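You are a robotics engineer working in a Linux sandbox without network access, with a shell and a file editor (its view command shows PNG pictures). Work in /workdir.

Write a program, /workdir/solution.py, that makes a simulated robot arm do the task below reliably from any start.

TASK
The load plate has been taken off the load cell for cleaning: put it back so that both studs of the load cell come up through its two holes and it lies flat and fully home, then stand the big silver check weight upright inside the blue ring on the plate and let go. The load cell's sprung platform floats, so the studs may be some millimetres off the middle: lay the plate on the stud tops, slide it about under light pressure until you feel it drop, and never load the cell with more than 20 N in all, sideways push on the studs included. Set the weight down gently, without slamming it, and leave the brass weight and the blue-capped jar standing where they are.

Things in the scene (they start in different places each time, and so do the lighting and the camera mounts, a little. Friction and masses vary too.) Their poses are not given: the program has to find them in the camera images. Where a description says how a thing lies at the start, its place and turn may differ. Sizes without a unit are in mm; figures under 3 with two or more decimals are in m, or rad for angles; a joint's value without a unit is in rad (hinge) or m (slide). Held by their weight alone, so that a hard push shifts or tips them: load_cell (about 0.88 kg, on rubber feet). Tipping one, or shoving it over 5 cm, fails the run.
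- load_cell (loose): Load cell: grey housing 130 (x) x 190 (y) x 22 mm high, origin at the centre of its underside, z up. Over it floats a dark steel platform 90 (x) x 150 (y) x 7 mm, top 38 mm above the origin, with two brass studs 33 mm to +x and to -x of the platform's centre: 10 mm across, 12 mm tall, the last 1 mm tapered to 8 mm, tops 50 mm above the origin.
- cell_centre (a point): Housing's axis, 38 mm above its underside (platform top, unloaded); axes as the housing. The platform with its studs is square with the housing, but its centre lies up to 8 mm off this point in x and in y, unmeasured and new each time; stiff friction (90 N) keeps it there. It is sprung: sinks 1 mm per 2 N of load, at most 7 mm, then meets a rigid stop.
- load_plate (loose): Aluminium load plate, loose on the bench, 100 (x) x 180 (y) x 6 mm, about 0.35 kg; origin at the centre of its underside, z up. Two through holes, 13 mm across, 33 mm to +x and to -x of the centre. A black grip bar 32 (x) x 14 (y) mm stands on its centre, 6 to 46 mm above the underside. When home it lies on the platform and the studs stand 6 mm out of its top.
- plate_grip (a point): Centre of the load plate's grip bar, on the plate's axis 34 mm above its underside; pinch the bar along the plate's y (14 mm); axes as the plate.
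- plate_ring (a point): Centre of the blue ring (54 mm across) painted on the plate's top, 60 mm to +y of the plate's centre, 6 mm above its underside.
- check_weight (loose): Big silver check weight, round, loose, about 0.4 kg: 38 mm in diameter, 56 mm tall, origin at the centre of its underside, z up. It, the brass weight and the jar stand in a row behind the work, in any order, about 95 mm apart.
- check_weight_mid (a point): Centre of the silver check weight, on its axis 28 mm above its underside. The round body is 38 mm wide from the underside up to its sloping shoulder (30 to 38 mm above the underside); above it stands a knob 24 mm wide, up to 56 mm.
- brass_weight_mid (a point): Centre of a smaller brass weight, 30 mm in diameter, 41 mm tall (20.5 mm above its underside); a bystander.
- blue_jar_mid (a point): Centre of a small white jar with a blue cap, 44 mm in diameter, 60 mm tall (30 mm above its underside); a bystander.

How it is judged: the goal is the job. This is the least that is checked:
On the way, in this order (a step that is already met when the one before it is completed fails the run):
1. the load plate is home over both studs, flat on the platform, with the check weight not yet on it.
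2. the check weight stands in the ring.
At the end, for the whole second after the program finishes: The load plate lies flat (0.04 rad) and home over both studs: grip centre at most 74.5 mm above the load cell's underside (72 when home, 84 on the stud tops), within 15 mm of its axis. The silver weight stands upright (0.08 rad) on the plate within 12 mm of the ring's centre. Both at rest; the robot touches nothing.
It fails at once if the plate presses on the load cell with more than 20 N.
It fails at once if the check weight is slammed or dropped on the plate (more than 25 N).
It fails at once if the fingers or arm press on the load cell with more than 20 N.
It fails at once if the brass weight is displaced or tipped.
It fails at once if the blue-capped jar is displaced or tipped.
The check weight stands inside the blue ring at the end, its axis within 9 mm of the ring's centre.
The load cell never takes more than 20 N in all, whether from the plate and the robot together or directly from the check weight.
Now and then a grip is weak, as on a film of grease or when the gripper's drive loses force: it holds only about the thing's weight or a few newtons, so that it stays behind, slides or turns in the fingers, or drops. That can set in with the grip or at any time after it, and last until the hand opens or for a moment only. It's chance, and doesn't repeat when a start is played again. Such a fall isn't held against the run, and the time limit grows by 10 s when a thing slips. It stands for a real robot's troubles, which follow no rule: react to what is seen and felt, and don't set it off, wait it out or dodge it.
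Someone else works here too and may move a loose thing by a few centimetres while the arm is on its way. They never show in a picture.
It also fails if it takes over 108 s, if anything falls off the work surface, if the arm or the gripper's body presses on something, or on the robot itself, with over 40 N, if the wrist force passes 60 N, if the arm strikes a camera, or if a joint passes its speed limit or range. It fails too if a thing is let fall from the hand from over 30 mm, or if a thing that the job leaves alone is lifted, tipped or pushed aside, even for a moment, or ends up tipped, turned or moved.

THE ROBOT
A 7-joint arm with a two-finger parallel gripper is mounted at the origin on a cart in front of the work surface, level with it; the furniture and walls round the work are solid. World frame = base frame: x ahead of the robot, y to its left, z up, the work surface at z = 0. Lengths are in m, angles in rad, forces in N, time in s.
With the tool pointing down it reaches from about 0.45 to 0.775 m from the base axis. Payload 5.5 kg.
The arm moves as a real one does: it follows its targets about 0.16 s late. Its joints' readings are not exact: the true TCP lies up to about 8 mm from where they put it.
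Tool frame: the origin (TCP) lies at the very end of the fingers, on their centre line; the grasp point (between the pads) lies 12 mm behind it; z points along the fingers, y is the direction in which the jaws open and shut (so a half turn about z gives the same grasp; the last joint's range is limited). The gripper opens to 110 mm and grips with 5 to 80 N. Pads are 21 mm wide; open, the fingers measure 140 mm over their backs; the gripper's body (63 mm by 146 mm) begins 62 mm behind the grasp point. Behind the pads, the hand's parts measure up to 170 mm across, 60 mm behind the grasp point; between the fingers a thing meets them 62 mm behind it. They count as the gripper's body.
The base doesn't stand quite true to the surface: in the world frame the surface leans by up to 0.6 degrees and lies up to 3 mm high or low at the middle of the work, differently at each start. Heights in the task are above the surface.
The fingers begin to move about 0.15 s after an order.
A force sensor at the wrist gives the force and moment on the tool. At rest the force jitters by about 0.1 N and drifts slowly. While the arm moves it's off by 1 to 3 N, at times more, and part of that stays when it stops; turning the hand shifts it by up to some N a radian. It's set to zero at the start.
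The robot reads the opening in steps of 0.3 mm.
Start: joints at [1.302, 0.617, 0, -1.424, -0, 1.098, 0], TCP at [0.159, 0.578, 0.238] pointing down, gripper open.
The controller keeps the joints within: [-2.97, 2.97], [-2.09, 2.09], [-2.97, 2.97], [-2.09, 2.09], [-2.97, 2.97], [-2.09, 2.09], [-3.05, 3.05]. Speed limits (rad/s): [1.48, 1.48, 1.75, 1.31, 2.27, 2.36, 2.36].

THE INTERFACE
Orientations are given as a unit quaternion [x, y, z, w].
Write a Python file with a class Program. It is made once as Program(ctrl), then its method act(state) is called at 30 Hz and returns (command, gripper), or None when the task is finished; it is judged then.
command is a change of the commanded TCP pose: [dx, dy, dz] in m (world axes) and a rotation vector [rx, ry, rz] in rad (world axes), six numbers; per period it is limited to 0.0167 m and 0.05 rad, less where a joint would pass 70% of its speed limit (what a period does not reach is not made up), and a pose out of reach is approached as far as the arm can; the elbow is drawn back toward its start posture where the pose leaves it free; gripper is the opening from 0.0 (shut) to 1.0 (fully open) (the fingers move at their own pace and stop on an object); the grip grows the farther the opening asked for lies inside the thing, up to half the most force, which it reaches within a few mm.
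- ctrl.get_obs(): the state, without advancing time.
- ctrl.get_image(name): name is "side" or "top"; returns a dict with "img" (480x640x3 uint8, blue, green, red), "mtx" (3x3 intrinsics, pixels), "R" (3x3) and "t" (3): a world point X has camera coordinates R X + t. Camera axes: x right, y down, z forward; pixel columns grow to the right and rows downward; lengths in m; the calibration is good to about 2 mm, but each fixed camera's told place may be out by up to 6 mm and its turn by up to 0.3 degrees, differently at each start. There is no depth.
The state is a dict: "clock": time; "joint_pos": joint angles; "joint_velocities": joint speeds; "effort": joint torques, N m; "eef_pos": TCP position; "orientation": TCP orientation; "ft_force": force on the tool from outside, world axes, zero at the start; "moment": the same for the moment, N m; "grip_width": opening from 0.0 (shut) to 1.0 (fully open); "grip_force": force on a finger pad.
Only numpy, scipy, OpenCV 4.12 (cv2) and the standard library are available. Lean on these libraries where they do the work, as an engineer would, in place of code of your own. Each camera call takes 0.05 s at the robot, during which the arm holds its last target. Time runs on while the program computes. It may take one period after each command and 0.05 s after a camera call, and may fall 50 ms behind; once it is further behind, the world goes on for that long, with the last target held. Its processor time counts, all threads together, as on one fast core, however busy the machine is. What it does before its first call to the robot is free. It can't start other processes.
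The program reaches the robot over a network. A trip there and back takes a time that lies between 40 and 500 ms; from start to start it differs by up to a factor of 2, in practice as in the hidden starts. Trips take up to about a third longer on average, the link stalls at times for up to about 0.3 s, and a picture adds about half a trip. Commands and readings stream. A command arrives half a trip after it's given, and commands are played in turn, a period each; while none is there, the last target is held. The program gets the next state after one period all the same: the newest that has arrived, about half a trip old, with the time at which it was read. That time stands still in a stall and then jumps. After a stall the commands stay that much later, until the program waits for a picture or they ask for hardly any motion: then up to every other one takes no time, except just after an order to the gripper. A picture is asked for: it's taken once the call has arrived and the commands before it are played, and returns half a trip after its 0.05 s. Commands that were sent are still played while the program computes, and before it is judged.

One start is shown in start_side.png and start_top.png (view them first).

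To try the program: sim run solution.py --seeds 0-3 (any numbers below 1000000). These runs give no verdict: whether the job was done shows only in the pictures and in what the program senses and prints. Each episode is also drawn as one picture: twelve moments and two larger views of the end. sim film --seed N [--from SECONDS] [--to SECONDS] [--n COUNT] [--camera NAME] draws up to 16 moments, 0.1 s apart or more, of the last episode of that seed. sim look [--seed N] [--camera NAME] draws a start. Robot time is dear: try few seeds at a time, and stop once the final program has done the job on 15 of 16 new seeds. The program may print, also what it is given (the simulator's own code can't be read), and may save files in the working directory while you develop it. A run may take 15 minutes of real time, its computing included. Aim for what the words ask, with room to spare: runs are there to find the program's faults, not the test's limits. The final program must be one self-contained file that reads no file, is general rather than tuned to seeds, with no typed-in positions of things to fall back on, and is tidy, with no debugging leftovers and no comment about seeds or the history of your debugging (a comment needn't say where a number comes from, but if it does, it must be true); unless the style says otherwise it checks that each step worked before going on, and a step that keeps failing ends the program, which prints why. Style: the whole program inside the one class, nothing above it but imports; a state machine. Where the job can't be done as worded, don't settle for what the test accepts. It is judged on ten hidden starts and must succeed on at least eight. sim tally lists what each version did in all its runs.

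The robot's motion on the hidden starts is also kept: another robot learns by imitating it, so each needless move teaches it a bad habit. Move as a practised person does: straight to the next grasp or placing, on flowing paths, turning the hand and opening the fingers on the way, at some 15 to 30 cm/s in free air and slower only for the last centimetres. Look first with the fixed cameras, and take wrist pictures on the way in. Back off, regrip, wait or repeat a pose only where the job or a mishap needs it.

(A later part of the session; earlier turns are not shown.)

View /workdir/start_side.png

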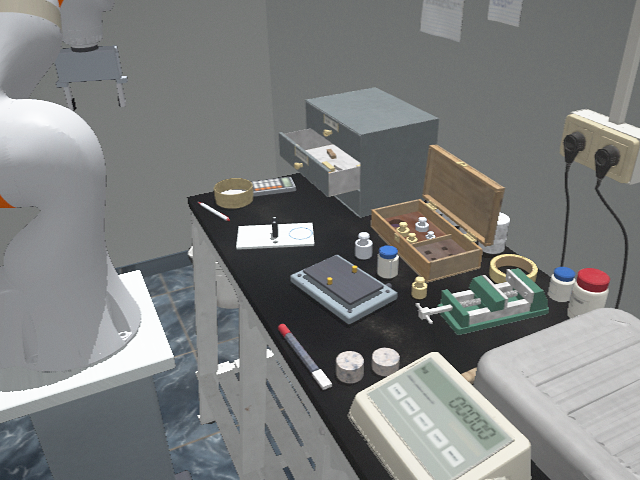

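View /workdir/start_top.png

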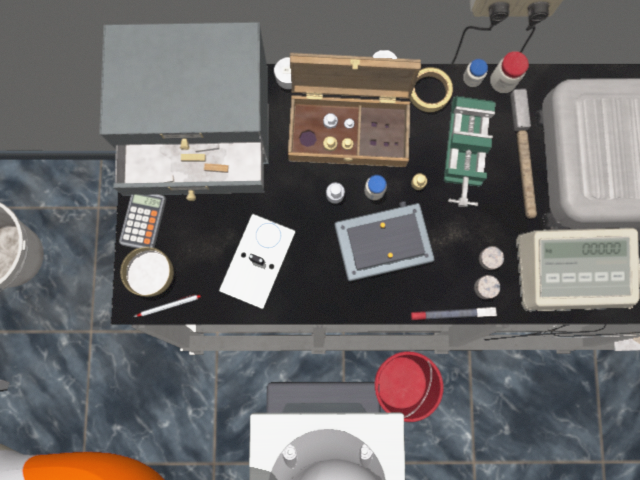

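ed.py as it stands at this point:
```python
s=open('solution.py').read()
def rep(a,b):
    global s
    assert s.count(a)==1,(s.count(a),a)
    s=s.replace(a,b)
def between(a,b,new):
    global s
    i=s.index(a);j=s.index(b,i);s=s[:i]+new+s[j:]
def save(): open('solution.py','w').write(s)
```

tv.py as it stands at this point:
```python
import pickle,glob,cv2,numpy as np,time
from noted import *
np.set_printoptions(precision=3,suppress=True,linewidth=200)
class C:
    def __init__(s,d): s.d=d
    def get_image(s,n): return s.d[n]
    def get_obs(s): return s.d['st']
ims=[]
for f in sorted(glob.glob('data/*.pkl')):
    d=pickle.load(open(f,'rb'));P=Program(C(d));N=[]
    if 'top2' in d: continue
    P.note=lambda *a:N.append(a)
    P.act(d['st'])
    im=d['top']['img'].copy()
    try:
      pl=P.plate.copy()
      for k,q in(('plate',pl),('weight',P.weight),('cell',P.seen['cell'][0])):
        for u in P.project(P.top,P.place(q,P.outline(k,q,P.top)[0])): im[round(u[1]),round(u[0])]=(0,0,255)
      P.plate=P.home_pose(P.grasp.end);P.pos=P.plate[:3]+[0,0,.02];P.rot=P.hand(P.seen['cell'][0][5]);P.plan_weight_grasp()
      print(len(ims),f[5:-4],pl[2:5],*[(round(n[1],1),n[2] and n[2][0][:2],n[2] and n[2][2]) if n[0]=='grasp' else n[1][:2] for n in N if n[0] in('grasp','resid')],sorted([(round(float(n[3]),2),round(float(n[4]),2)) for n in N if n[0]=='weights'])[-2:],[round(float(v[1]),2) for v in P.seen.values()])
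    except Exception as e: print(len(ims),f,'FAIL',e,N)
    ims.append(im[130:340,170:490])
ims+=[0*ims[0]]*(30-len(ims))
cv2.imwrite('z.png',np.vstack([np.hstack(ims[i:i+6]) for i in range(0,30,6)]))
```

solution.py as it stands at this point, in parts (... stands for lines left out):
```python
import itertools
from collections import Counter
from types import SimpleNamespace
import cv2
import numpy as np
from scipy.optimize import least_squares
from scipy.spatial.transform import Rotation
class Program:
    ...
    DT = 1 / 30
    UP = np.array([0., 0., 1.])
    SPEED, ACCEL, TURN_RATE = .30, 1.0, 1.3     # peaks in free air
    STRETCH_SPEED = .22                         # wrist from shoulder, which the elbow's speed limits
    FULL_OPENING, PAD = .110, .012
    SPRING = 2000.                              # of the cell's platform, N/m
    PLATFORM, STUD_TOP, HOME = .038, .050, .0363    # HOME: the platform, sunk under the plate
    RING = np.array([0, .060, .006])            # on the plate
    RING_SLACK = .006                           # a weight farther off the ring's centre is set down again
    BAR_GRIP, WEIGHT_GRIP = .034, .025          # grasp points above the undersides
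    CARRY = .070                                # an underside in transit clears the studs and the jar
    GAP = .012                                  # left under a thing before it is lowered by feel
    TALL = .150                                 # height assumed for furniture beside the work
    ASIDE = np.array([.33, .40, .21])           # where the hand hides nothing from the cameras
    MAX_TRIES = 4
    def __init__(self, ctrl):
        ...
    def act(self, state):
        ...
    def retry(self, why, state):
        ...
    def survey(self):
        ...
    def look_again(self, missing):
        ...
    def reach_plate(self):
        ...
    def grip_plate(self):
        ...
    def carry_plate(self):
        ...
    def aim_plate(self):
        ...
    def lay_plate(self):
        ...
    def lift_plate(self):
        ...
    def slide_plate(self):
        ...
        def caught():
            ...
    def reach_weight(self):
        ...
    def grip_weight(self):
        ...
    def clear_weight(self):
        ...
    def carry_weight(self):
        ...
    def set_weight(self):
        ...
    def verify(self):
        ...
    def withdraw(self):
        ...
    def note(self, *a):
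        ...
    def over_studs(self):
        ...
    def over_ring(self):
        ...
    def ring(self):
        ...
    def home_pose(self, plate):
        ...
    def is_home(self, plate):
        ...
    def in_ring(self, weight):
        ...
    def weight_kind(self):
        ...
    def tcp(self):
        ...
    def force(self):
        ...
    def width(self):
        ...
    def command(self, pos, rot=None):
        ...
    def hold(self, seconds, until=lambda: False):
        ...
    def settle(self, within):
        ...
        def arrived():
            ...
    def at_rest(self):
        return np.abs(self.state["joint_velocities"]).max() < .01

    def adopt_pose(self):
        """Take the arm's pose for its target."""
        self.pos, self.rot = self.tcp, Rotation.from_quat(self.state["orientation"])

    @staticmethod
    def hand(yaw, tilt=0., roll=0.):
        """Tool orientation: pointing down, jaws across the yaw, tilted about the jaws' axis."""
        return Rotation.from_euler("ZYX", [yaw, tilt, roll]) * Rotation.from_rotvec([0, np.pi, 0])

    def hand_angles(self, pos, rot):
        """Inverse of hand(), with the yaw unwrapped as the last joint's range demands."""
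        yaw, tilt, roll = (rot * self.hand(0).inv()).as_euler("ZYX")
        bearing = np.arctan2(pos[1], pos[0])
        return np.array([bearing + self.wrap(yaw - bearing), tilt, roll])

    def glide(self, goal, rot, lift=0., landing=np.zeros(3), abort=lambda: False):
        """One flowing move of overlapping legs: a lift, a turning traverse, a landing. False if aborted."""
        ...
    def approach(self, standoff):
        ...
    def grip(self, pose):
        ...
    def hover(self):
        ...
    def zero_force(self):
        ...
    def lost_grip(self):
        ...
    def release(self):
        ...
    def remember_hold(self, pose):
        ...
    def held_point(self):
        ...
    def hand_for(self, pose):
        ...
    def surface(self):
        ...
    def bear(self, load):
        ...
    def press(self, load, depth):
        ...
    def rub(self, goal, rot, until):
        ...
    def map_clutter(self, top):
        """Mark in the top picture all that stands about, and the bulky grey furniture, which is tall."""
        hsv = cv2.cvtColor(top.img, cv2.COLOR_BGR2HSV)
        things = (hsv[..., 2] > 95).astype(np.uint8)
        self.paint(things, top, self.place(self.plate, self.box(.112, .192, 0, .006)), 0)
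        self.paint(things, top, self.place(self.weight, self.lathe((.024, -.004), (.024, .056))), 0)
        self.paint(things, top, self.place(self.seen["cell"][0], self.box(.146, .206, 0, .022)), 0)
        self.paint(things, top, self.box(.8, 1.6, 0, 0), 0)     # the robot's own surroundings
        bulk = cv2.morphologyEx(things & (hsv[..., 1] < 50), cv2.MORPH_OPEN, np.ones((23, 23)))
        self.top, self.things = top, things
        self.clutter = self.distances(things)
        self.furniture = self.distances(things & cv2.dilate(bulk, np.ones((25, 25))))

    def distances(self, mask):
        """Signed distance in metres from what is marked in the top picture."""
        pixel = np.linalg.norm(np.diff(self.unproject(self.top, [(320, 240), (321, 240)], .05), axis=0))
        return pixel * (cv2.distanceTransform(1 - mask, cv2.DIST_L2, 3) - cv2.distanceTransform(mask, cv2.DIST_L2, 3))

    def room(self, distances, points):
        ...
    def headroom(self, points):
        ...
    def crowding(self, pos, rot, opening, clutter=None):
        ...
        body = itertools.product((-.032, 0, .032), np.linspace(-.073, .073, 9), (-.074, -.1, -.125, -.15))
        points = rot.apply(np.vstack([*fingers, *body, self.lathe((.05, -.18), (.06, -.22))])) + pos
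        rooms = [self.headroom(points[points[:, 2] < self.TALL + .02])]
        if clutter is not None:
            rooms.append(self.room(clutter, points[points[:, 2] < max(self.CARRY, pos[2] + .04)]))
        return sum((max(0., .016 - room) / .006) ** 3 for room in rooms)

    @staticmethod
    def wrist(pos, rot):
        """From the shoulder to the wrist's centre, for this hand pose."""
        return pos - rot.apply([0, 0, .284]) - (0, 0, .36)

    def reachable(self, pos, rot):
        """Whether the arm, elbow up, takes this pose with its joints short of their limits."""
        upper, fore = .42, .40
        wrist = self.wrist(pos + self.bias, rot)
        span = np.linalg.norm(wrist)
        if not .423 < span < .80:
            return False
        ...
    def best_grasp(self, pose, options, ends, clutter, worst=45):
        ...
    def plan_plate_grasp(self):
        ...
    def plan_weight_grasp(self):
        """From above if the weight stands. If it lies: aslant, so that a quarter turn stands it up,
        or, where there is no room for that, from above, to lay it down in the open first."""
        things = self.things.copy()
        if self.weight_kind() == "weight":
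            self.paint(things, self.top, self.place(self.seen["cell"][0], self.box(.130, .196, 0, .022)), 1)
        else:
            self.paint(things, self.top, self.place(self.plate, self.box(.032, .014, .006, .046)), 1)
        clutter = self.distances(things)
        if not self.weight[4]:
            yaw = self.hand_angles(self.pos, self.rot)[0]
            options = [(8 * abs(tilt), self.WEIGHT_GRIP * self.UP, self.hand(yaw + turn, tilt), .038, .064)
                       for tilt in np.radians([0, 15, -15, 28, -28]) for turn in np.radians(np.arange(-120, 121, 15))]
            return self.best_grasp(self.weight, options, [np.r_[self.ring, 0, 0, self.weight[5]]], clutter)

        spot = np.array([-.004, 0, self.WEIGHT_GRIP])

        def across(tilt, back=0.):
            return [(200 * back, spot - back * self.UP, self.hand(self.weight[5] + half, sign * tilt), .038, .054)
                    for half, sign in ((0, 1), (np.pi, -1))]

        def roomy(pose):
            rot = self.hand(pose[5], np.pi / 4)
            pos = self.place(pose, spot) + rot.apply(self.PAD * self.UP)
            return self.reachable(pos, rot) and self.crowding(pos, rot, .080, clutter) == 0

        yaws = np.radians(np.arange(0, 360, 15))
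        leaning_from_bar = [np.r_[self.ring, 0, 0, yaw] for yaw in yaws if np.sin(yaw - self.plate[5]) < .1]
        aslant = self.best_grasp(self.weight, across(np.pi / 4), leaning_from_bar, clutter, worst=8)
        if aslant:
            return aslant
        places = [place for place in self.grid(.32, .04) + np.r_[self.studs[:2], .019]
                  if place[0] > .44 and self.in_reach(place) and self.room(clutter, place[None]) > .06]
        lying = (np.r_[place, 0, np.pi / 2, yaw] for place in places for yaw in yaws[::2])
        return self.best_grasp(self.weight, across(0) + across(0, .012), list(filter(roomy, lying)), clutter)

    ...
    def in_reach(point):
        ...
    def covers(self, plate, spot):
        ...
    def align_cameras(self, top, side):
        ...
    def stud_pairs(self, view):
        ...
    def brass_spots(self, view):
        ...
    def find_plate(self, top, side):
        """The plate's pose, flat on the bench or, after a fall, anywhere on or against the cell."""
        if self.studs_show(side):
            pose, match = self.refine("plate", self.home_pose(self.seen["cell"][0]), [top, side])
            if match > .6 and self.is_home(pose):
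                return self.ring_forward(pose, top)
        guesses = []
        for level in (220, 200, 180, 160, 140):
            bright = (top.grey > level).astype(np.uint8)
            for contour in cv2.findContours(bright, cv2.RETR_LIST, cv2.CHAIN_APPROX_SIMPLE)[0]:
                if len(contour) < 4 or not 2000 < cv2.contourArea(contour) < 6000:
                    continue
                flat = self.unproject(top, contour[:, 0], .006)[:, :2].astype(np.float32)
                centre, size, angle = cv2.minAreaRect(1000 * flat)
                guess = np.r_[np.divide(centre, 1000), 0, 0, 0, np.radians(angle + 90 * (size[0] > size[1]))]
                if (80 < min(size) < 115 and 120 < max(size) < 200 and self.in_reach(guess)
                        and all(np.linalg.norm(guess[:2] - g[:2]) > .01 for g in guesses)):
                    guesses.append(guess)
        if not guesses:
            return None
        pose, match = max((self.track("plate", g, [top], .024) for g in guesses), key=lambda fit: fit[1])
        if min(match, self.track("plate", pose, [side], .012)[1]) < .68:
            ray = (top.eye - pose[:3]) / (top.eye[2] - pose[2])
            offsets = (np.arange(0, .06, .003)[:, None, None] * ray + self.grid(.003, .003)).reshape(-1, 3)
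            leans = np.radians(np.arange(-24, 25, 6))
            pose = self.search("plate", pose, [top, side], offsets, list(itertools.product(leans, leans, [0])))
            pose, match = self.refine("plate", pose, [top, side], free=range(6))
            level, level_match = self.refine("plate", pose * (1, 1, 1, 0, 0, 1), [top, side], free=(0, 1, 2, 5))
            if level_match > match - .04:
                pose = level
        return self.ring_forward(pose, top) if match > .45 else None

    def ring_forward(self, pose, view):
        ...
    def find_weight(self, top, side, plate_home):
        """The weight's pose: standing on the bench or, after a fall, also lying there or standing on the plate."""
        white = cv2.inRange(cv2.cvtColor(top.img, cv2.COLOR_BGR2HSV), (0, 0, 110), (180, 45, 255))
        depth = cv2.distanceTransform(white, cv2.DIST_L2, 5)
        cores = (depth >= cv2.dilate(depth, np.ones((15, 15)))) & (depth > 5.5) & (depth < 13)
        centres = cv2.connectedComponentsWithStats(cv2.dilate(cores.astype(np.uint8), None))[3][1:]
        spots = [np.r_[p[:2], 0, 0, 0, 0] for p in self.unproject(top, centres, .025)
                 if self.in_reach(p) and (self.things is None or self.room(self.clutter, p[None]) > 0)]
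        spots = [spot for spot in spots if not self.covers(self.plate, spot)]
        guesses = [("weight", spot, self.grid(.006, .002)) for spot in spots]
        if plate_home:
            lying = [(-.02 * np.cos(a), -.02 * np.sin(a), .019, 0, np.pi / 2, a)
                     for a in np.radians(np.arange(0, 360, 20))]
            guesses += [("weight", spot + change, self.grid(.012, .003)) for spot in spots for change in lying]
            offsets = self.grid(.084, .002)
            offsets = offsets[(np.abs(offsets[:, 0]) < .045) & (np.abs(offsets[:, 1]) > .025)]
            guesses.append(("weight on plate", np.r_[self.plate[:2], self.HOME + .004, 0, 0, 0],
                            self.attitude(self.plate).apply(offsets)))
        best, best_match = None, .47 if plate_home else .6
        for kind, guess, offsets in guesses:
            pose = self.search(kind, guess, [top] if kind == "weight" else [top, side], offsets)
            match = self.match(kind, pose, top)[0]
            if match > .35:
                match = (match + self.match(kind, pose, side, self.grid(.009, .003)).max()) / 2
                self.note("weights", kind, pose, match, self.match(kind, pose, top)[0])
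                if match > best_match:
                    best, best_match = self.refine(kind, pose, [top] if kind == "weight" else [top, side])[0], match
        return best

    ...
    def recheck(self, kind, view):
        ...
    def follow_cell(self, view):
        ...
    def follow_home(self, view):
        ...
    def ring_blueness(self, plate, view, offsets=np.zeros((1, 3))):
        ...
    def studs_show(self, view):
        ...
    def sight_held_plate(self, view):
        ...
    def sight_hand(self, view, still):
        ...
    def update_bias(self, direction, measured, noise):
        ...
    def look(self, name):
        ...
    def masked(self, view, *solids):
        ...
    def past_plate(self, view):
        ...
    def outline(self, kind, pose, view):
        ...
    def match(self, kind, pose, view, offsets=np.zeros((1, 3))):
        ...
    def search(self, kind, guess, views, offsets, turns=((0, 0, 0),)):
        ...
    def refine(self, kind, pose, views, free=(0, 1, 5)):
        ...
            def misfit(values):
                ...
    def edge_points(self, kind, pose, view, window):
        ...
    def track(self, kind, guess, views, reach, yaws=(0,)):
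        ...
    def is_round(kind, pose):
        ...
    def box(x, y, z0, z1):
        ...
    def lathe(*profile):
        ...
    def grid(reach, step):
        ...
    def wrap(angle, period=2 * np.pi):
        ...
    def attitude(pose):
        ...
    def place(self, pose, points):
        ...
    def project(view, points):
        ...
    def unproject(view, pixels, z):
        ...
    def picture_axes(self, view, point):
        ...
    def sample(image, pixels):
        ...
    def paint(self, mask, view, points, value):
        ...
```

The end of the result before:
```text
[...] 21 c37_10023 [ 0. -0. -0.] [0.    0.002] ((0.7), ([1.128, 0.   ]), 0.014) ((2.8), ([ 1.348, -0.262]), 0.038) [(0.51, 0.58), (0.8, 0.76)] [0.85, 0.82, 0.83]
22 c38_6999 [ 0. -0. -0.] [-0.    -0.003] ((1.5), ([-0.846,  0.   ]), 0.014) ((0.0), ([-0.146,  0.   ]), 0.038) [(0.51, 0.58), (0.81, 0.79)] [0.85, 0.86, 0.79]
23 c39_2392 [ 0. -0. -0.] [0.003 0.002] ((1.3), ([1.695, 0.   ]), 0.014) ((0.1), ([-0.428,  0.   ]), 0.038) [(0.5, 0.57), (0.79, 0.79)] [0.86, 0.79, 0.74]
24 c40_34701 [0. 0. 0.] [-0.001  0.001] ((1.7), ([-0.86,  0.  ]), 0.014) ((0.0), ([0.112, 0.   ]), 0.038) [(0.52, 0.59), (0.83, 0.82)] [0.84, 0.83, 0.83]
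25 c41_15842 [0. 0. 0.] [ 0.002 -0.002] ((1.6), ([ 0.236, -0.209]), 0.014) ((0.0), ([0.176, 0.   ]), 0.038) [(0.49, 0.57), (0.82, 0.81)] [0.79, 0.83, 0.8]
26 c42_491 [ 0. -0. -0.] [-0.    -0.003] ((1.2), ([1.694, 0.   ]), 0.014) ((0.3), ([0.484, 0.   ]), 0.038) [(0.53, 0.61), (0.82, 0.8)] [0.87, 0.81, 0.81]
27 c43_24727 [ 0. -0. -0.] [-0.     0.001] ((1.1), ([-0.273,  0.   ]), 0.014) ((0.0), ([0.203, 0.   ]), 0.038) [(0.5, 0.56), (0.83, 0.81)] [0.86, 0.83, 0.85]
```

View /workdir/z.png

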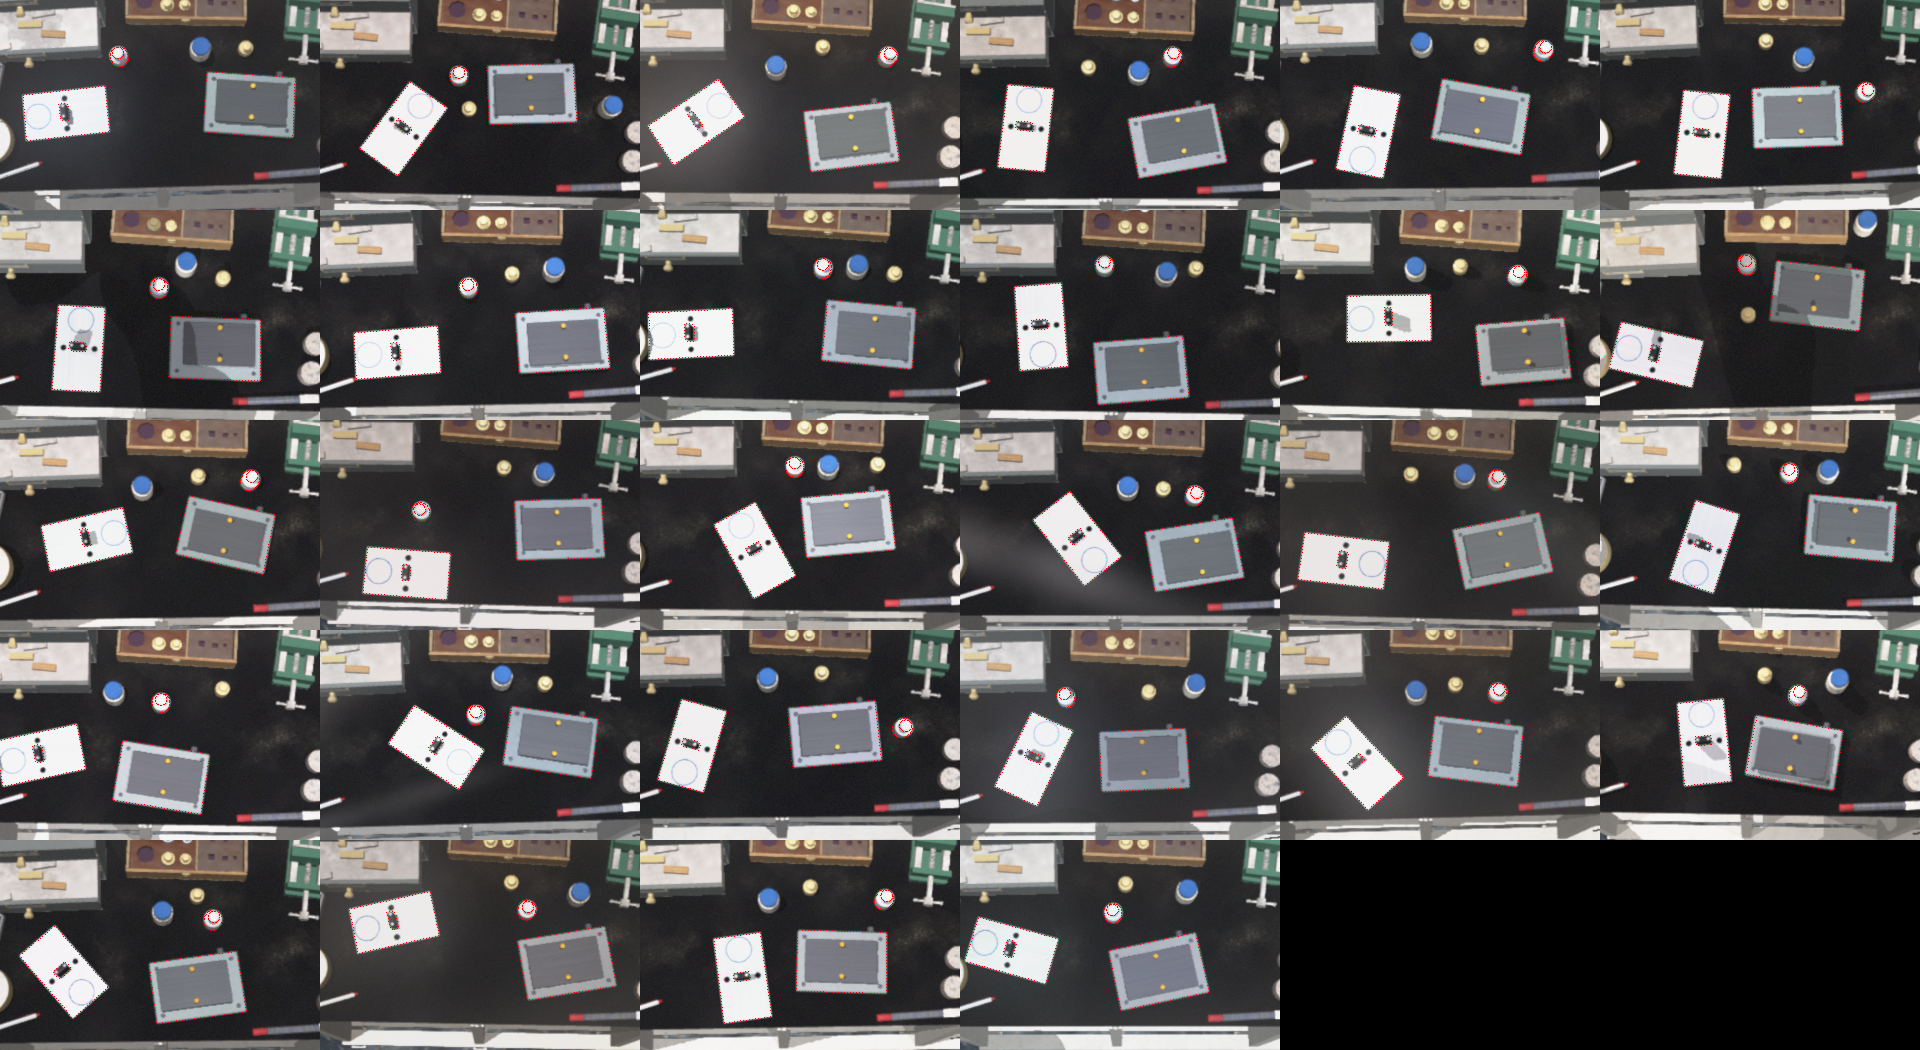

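```bash
cd /workdir; python3 - <<'E'
from ed import *
rep('''        things = (hsv[..., 2] > 95).astype(np.uint8)
''','''        things = self.stands_out(hsv[..., 2])
''')
rep('''        bulk = cv2.morphologyEx(things & (hsv[..., 1] < 50), cv2.MORPH_OPEN, np.ones((23, 23)))
''','''        grey = cv2.morphologyEx(things & (hsv[..., 1] < 50), cv2.MORPH_OPEN, np.ones((23, 23)))
        _, labels, stats, _ = cv2.connectedComponentsWithStats(grey)
        bulk = grey & (stats[:, 2:4].max(axis=1) > 55)[labels]
''')
rep('''    def distances(self''','''    @staticmethod
    def stands_out(brightness):
        """Mask of what is lighter than the dark bench, also of small things in shadow."""
        rise = cv2.morphologyEx(brightness, cv2.MORPH_TOPHAT, np.ones((35, 35)))
        return ((brightness > 105) | (rise > 50)).astype(np.uint8)

    def distances(self''')
rep('''        white = cv2.inRange(cv2.cvtColor(top.img, cv2.COLOR_BGR2HSV), (0, 0, 110), (180, 45, 255))
        depth = cv2.distanceTransform(white, cv2.DIST_L2, 5)''','''        hsv = cv2.cvtColor(top.img, cv2.COLOR_BGR2HSV)
        depth = cv2.distanceTransform(self.stands_out(hsv[..., 2]) & (hsv[..., 1] < 50), cv2.DIST_L2, 5)''')
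rep("(220, 200, 180, 160, 140)","(220, 190, 160, 120, 85)")
rep('''        if not guesses:
            return None
        pose, match = max((self.track("plate", g, [top], .024) for g in guesses), key=lambda fit: fit[1])
''','''        fits = [self.track("plate", guess, [top], .024) for guess in guesses]
        if all(match < .6 for _, match in fits):    # no blob will do: try the whole bench
            places = np.array([p for p in self.grid(.8, .006) if self.in_reach(p) and abs(p[1]) < .35])
            pose = self.search("plate", np.zeros(6), [top], places, [(0, 0, a) for a in np.radians(range(0, 180, 5))])
            fits.append(self.track("plate", pose, [top], .006, np.radians([-2, 0, 2])))
        pose, match = max(fits, key=lambda fit: fit[1])
''')
rep('''            options = [(8 * abs(tilt), self.WEIGHT_GRIP * self.UP, self.hand(yaw + turn, tilt), .038, .064)
''','''            options = [(handicap + 8 * abs(tilt), self.WEIGHT_GRIP * self.UP, self.hand(yaw + turn, tilt), .038, opening)
                       for handicap, opening in ((0, .064), (1, .054))
''')
rep("(handicap + 8 * abs(tilt), self.WEIGHT_GRIP * self.UP,","(extra + 8 * abs(tilt), self.WEIGHT_GRIP * self.UP,")
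rep("for handicap, opening in ((0, .064)","for extra, opening in ((0, .064)")
save()
E
cp solution.py noted.py; sed -i "s/    if 'top2' in d: continue//; s/^    try:/    im[P.things>0,1]=255;im[P.furniture<0,2]=255;im[P.furniture<0,1]=0\n    try:/; s/30-len/48-len/; s/i+6/i+8/; s/range(0,30,6)/range(0,48,8)/; s/im\[130:340,170:490\]/cv2.resize(im[110:350,110:510],None,fx=.6,fy=.6,interpolation=3)/" tv.py; python3 tv.py | sed 's/np.float..//g;s/array//g' | awk '{$3="";$4="";$5="";print}'| cut -c1-190
python3 - <<'E'
import pickle,glob,numpy as np,time
g={};exec(open('noted.py').read().replace("(220, 190, 160, 120, 85)","()"),g)
from noted import Program
class C:
    def __init__(s,d): s.d=d
    def get_image(s,n): return s.d[n]
    def get_obs(s): return s.d['st']
for f in sorted(glob.glob('data/*.pkl'))[::4]:
    d=pickle.load(open(f,'rb'));A=Program(C(d));A.act(d['st']);B=g['Program'](C(d));t=time.time();B.act(d['st']);print(np.abs(A.plate-B.plate).max().round(4),round(time.time()-t,1),end='; ')
E
```

View /workdir/z.png

```text
0 c0_18288    -0.] [ 0. -0.001] ((0.9), ([-0.079, 0. ]), 0.014) ((0.3), ([-0.304, 0. ]), 0.038) [(0.55, 0.6), (0.84, 0.83)] [0.85, 0.88, 0.85]
1 c10_7686    -0.] [-0.001 0.003] ((0.7), ([-0.123, 0. ]), 0.014) ((0.0), ([-0.183, 0. ]), 0.038) [(0.52, 0.59), (0.83, 0.81)] [0.82, 0.86, 0.84]
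2 c11_10591    -0.] [-0.001 0.001] ((0.6), ([0.826, 0. ]), 0.014) ((0.0), ([0.191, 0. ]), 0.038) [(0.52, 0.59), (0.76, 0.77)] [0.82, 0.78, 0.71]
3 c12_5045    [-0.002 -0.005] ((0.8), ([0.101, 0. ]), 0.014) ((1.5), ([-1.202, 0. ]), 0.038) [(0.52, 0.59), (0.79, 0.82)] [0.8, 0.89, 0.75]
4 c13_31347    [0. 0.] ((1.2), ([1.578, 0. ]), 0.014) ((0.8), ([-1.697, 0. ]), 0.038) [(0.52, 0.6), (0.82, 0.81)] [0.87, 0.82, 0.83]
5 c14_30972    -0.] [ 0. -0.004] ((0.6), ([0.214, 0. ]), 0.014) ((2.9), ([-0.339, -0.262]), 0.038) [(0.53, 0.59), (0.81, 0.76)] [0.84, 0.83, 0.85]
6 c15_24629    -0.] [0.003 0.001] ((0.9), ([0.583, 0. ]), 0.014) ((0.5), ([0.805, 0. ]), 0.038) [(0.52, 0.59), (0.84, 0.81)] [0.83, 0.82, 0.86]
7 c16_48649    [ 0. -0.005] ((0.7), ([0.08, 0. ]), 0.014) ((0.3), ([0.423, 0. ]), 0.038) [(0.5, 0.57), (0.82, 0.82)] [0.81, 0.86, 0.79]
8 c17_8836    -0.] [-0. -0.005] ((0.7), ([0.97, 0. ]), 0.014) ((0.4), ([0.836, 0. ]), 0.038) [(0.53, 0.61), (0.84, 0.83)] [0.81, 0.81, 0.82]
9 c18_19784    -0.] [-0.001 -0.003] ((0.6), ([0.614, 0. ]), 0.014) ((0.7), ([1.432, 0. ]), 0.038) [(0.5, 0.6), (0.78, 0.8)] [0.81, 0.81, 0.73]
10 c19_9468    -0.] [-0.001 0.004] ((0.9), ([1.482, 0. ]), 0.014) ((0.3), ([-0.342, 0. ]), 0.038) [(0.52, 0.61), (0.81, 0.81)] [0.81, 0.82, 0.78]
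11 c1_24557    -0.] [-0. 0.003] ((0.8), ([0.501, 0. ]), 0.014) ((2.4), ([0.276, 0. ]), 0.038) [(0.5, 0.58), (0.73, 0.8)] [0.86, 0.79, 0.64]
12 c20_28222    [0.001 0.001] ((1.0), ([1.369, 0. ]), 0.014) ((0.5), ([-1.244, 0. ]), 0.038) [(0.52, 0.58), (0.81, 0.81)] [0.87, 0.81, 0.81]
13 c21_51727    -0.] [-0.001 -0.001] ((0.9), ([1.438, 0. ]), 0.014) ((0.5), ([-1.047, 0. ]), 0.038) [(0.52, 0.59), (0.82, 0.82)] [0.78, 0.81, 0.79]
14 c22_21942    -0.] [-0.001 -0.001] ((1.1), ([1.539, 0. ]), 0.014) ((0.1), ([-0.28, 0. ]), 0.038) [(0.51, 0.59), (0.81, 0.78)] [0.83, 0.8, 0.84]
15 c23_24706    [-0.001 -0.004] ((0.6), ([0.059, 0. ]), 0.014) ((0.0), ([0.044, 0. ]), 0.038) [(0.53, 0.6), (0.82, 0.8)] [0.86, 0.88, 0.81]
16 c24_8491    [0.003 0.006] ((0.7), ([0.074, 0. ]), 0.014) ((0.4), ([-0.867, 0. ]), 0.038) [(0.53, 0.59), (0.78, 0.8)] [0.87, 0.87, 0.74]
17 c25_2657    [ 0.002 -0.001] ((1.1), ([1.678, 0. ]), 0.014) ((2.5), ([0.096, 0.262]), 0.038) [(0.52, 0.6), (0.82, 0.8)] [0.83, 0.81, 0.81]
18 c26_8033    [ 0.001 -0.001] ((0.7), ([0.042, 0. ]), 0.014) ((0.0), ([0.113, 0. ]), 0.038) [(0.52, 0.57), (0.78, 0.76)] [0.85, 0.86, 0.76]
19 c27_36292    -0.] [-0.003 0.001] ((0.8), ([-0.255, 0. ]), 0.014) ((2.2), ([-0.398, 0. ]), 0.038) [(0.49, 0.53), (0.75, 0.74)] [0.81, 0.83, 0.78]
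20 c28_42858    -0.] [ 0.002 -0.004] ((0.8), ([0.213, 0. ]), 0.014) ((0.0), ([-0.244, 0. ]), 0.038) [(0.52, 0.58), (0.8, 0.76)] [0.87, 0.84, 0.78]
21 c29_2620    -0.] [-0.003 0.001] ((0.7), ([-0.05, 0. ]), 0.014) ((0.0), ([0.058, 0. ]), 0.038) [(0.52, 0.59), (0.83, 0.82)] [0.83, 0.89, 0.78]
22 c2_29198    [0.001 0.002] ((0.8), ([0.091, 0. ]), 0.014) ((0.0), ([-0.205, 0. ]), 0.038) [(0.53, 0.59), (0.8, 0.78)] [0.75, 0.83, 0.78]
23 c30_5476    -0.] [-0.001 -0.002] ((1.6), ([2.083, 0. ]), 0.014) ((2.3), ([0.629, 0. ]), 0.038) [(0.54, 0.6), (0.77, 0.78)] [0.84, 0.84, 0.71]
24 c31_18259    [-0.001 -0.001] ((1.7), ([2.241, 0. ]), 0.014) ((0.3), ([0.681, 0. ]), 0.038) [(0.52, 0.6), (0.79, 0.8)] [0.8, 0.85, 0.77]
25 c32_18221    [-0.002 0.002] ((0.9), ([-0.09, 0. ]), 0.014) ((1.9), ([0.751, 0. ]), 0.038) [(0.51, 0.57), (0.78, 0.79)] [0.82, 0.87, 0.76]
26 c33_15997    [0.002 0.005] ((0.8), ([1.279, 0. ]), 0.014) ((0.3), ([-0.08, 0. ]), 0.038) [(0.53, 0.59), (0.81, 0.76)] [0.84, 0.69, 0.84]
27 c34_3961    [0.003 0.003] ((0.8), ([0.222, 0. ]), 0.014) ((0.0), ([-0.15, 0. ]), 0.038) [(0.51, 0.59), (0.81, 0.8)] [0.88, 0.84, 0.82]
28 c35_15042    [0.001 0.002] ((1.2), ([-0.602, 0. ]), 0.014) ((0.0), ([-0.183, 0. ]), 0.038) [(0.53, 0.59), (0.82, 0.83)] [0.84, 0.89, 0.79]
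29 c36_11261    [-0.002 -0.005] ((0.7), ([1.303, 0. ]), 0.014) ((0.6), ([1.131, 0. ]), 0.038) [(0.52, 0.6), (0.8, 0.8)] [0.75, 0.8, 0.81]
30 c37_10023    -0.] [0. 0.002] ((0.7), ([1.128, 0. ]), 0.014) ((0.1), ([0.301, 0. ]), 0.038) [(0.51, 0.58), (0.8, 0.76)] [0.85, 0.82, 0.83]
31 c38_6999    -0.] [-0. -0.003] ((1.5), ([-0.846, 0. ]), 0.014) ((0.0), ([-0.146, 0. ]), 0.038) [(0.51, 0.58), (0.8, 0.79)] [0.85, 0.86, 0.79]
32 c39_2392    -0.] [0.003 0.002] ((1.3), ([1.695, 0. ]), 0.014) ((0.1), ([-0.428, 0. ]), 0.038) [(0.5, 0.56), (0.78, 0.78)] [0.86, 0.79, 0.74]
33 c3_19851    [ 0.001 -0.002] ((1.5), ([1.981, 0. ]), 0.014) ((0.0), ([0.043, 0. ]), 0.038) [(0.5, 0.59), (0.83, 0.82)] [0.84, 0.82, 0.83]
34 c40_34701    [-0.001 0.001] ((1.7), ([-0.86, 0. ]), 0.014) ((0.0), ([0.112, 0. ]), 0.038) [(0.52, 0.59), (0.83, 0.83)] [0.84, 0.83, 0.83]
35 c41_15842    [ 0.002 -0.002] ((1.6), ([ 0.236, -0.209]), 0.014) ((0.0), ([0.176, 0. ]), 0.038) [(0.49, 0.57), (0.82, 0.81)] [0.79, 0.83, 0.8]
36 c42_491    -0.] [-0. -0.003] ((1.2), ([1.694, 0. ]), 0.014) ((0.4), ([0.484, 0. ]), 0.038) [(0.53, 0.61), (0.82, 0.8)] [0.87, 0.81, 0.81]
37 c43_24727    -0.] [-0. 0.001] ((1.1), ([-0.273, 0. ]), 0.014) ((0.0), ([0.203, 0. ]), 0.038) [(0.5, 0.56), (0.83, 0.81)] [0.86, 0.83, 0.85]
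38 c4_21197    [-0.001 0.001] ((0.8), ([0.057, 0. ]), 0.014) ((0.4), ([0.577, 0. ]), 0.038) [(0.53, 0.6), (0.81, 0.79)] [0.76, 0.89, 0.81]
39 c5_20605    -0.] [-0. 0.007] ((0.7), ([0.159, 0. ]), 0.014) ((0.0), ([-0.114, 0. ]), 0.038) [(0.53, 0.6), (0.81, 0.79)] [0.81, 0.84, 0.82]
40 c6_2211    [0.001 0.003] ((0.8), ([-0.114, 0. ]), 0.014) ((0.0), ([0.063, 0. ]), 0.038) [(0.5, 0.62), (0.81, 0.81)] [0.83, 0.87, 0.8]
41 c7_8071    -0.] [ 0.001 -0. ] ((0.8), ([1.283, 0. ]), 0.014) ((0.0), ([-0.095, 0. ]), 0.038) [(0.53, 0.59), (0.81, 0.79)] [0.84, 0.79, 0.82]
42 c8_17464    -0.] [-0. -0.003] ((0.6), ([0.688, 0. ]), 0.014) ((0.0), ([0.141, 0. ]), 0.038) [(0.52, 0.59), (0.81, 0.82)] [0.79, 0.82, 0.8]
43 c9_24529    -0.] [-0.002 -0.001] ((0.6), ([0.417, 0. ]), 0.014) ((0.0), ([0.212, 0. ]), 0.038) [(0.52, 0.6), (0.81, 0.79)] [0.8, 0.83, 0.8]
0.0 5.1; 0.0 5.0; 0.0 4.4; 0.0001 5.3; 0.0002 5.0; 0.0001 4.7; 0.0 3.6; 0.0001 3.5; 0.0 3.9; 0.0003 3.6; 0.0006 3.5;
```

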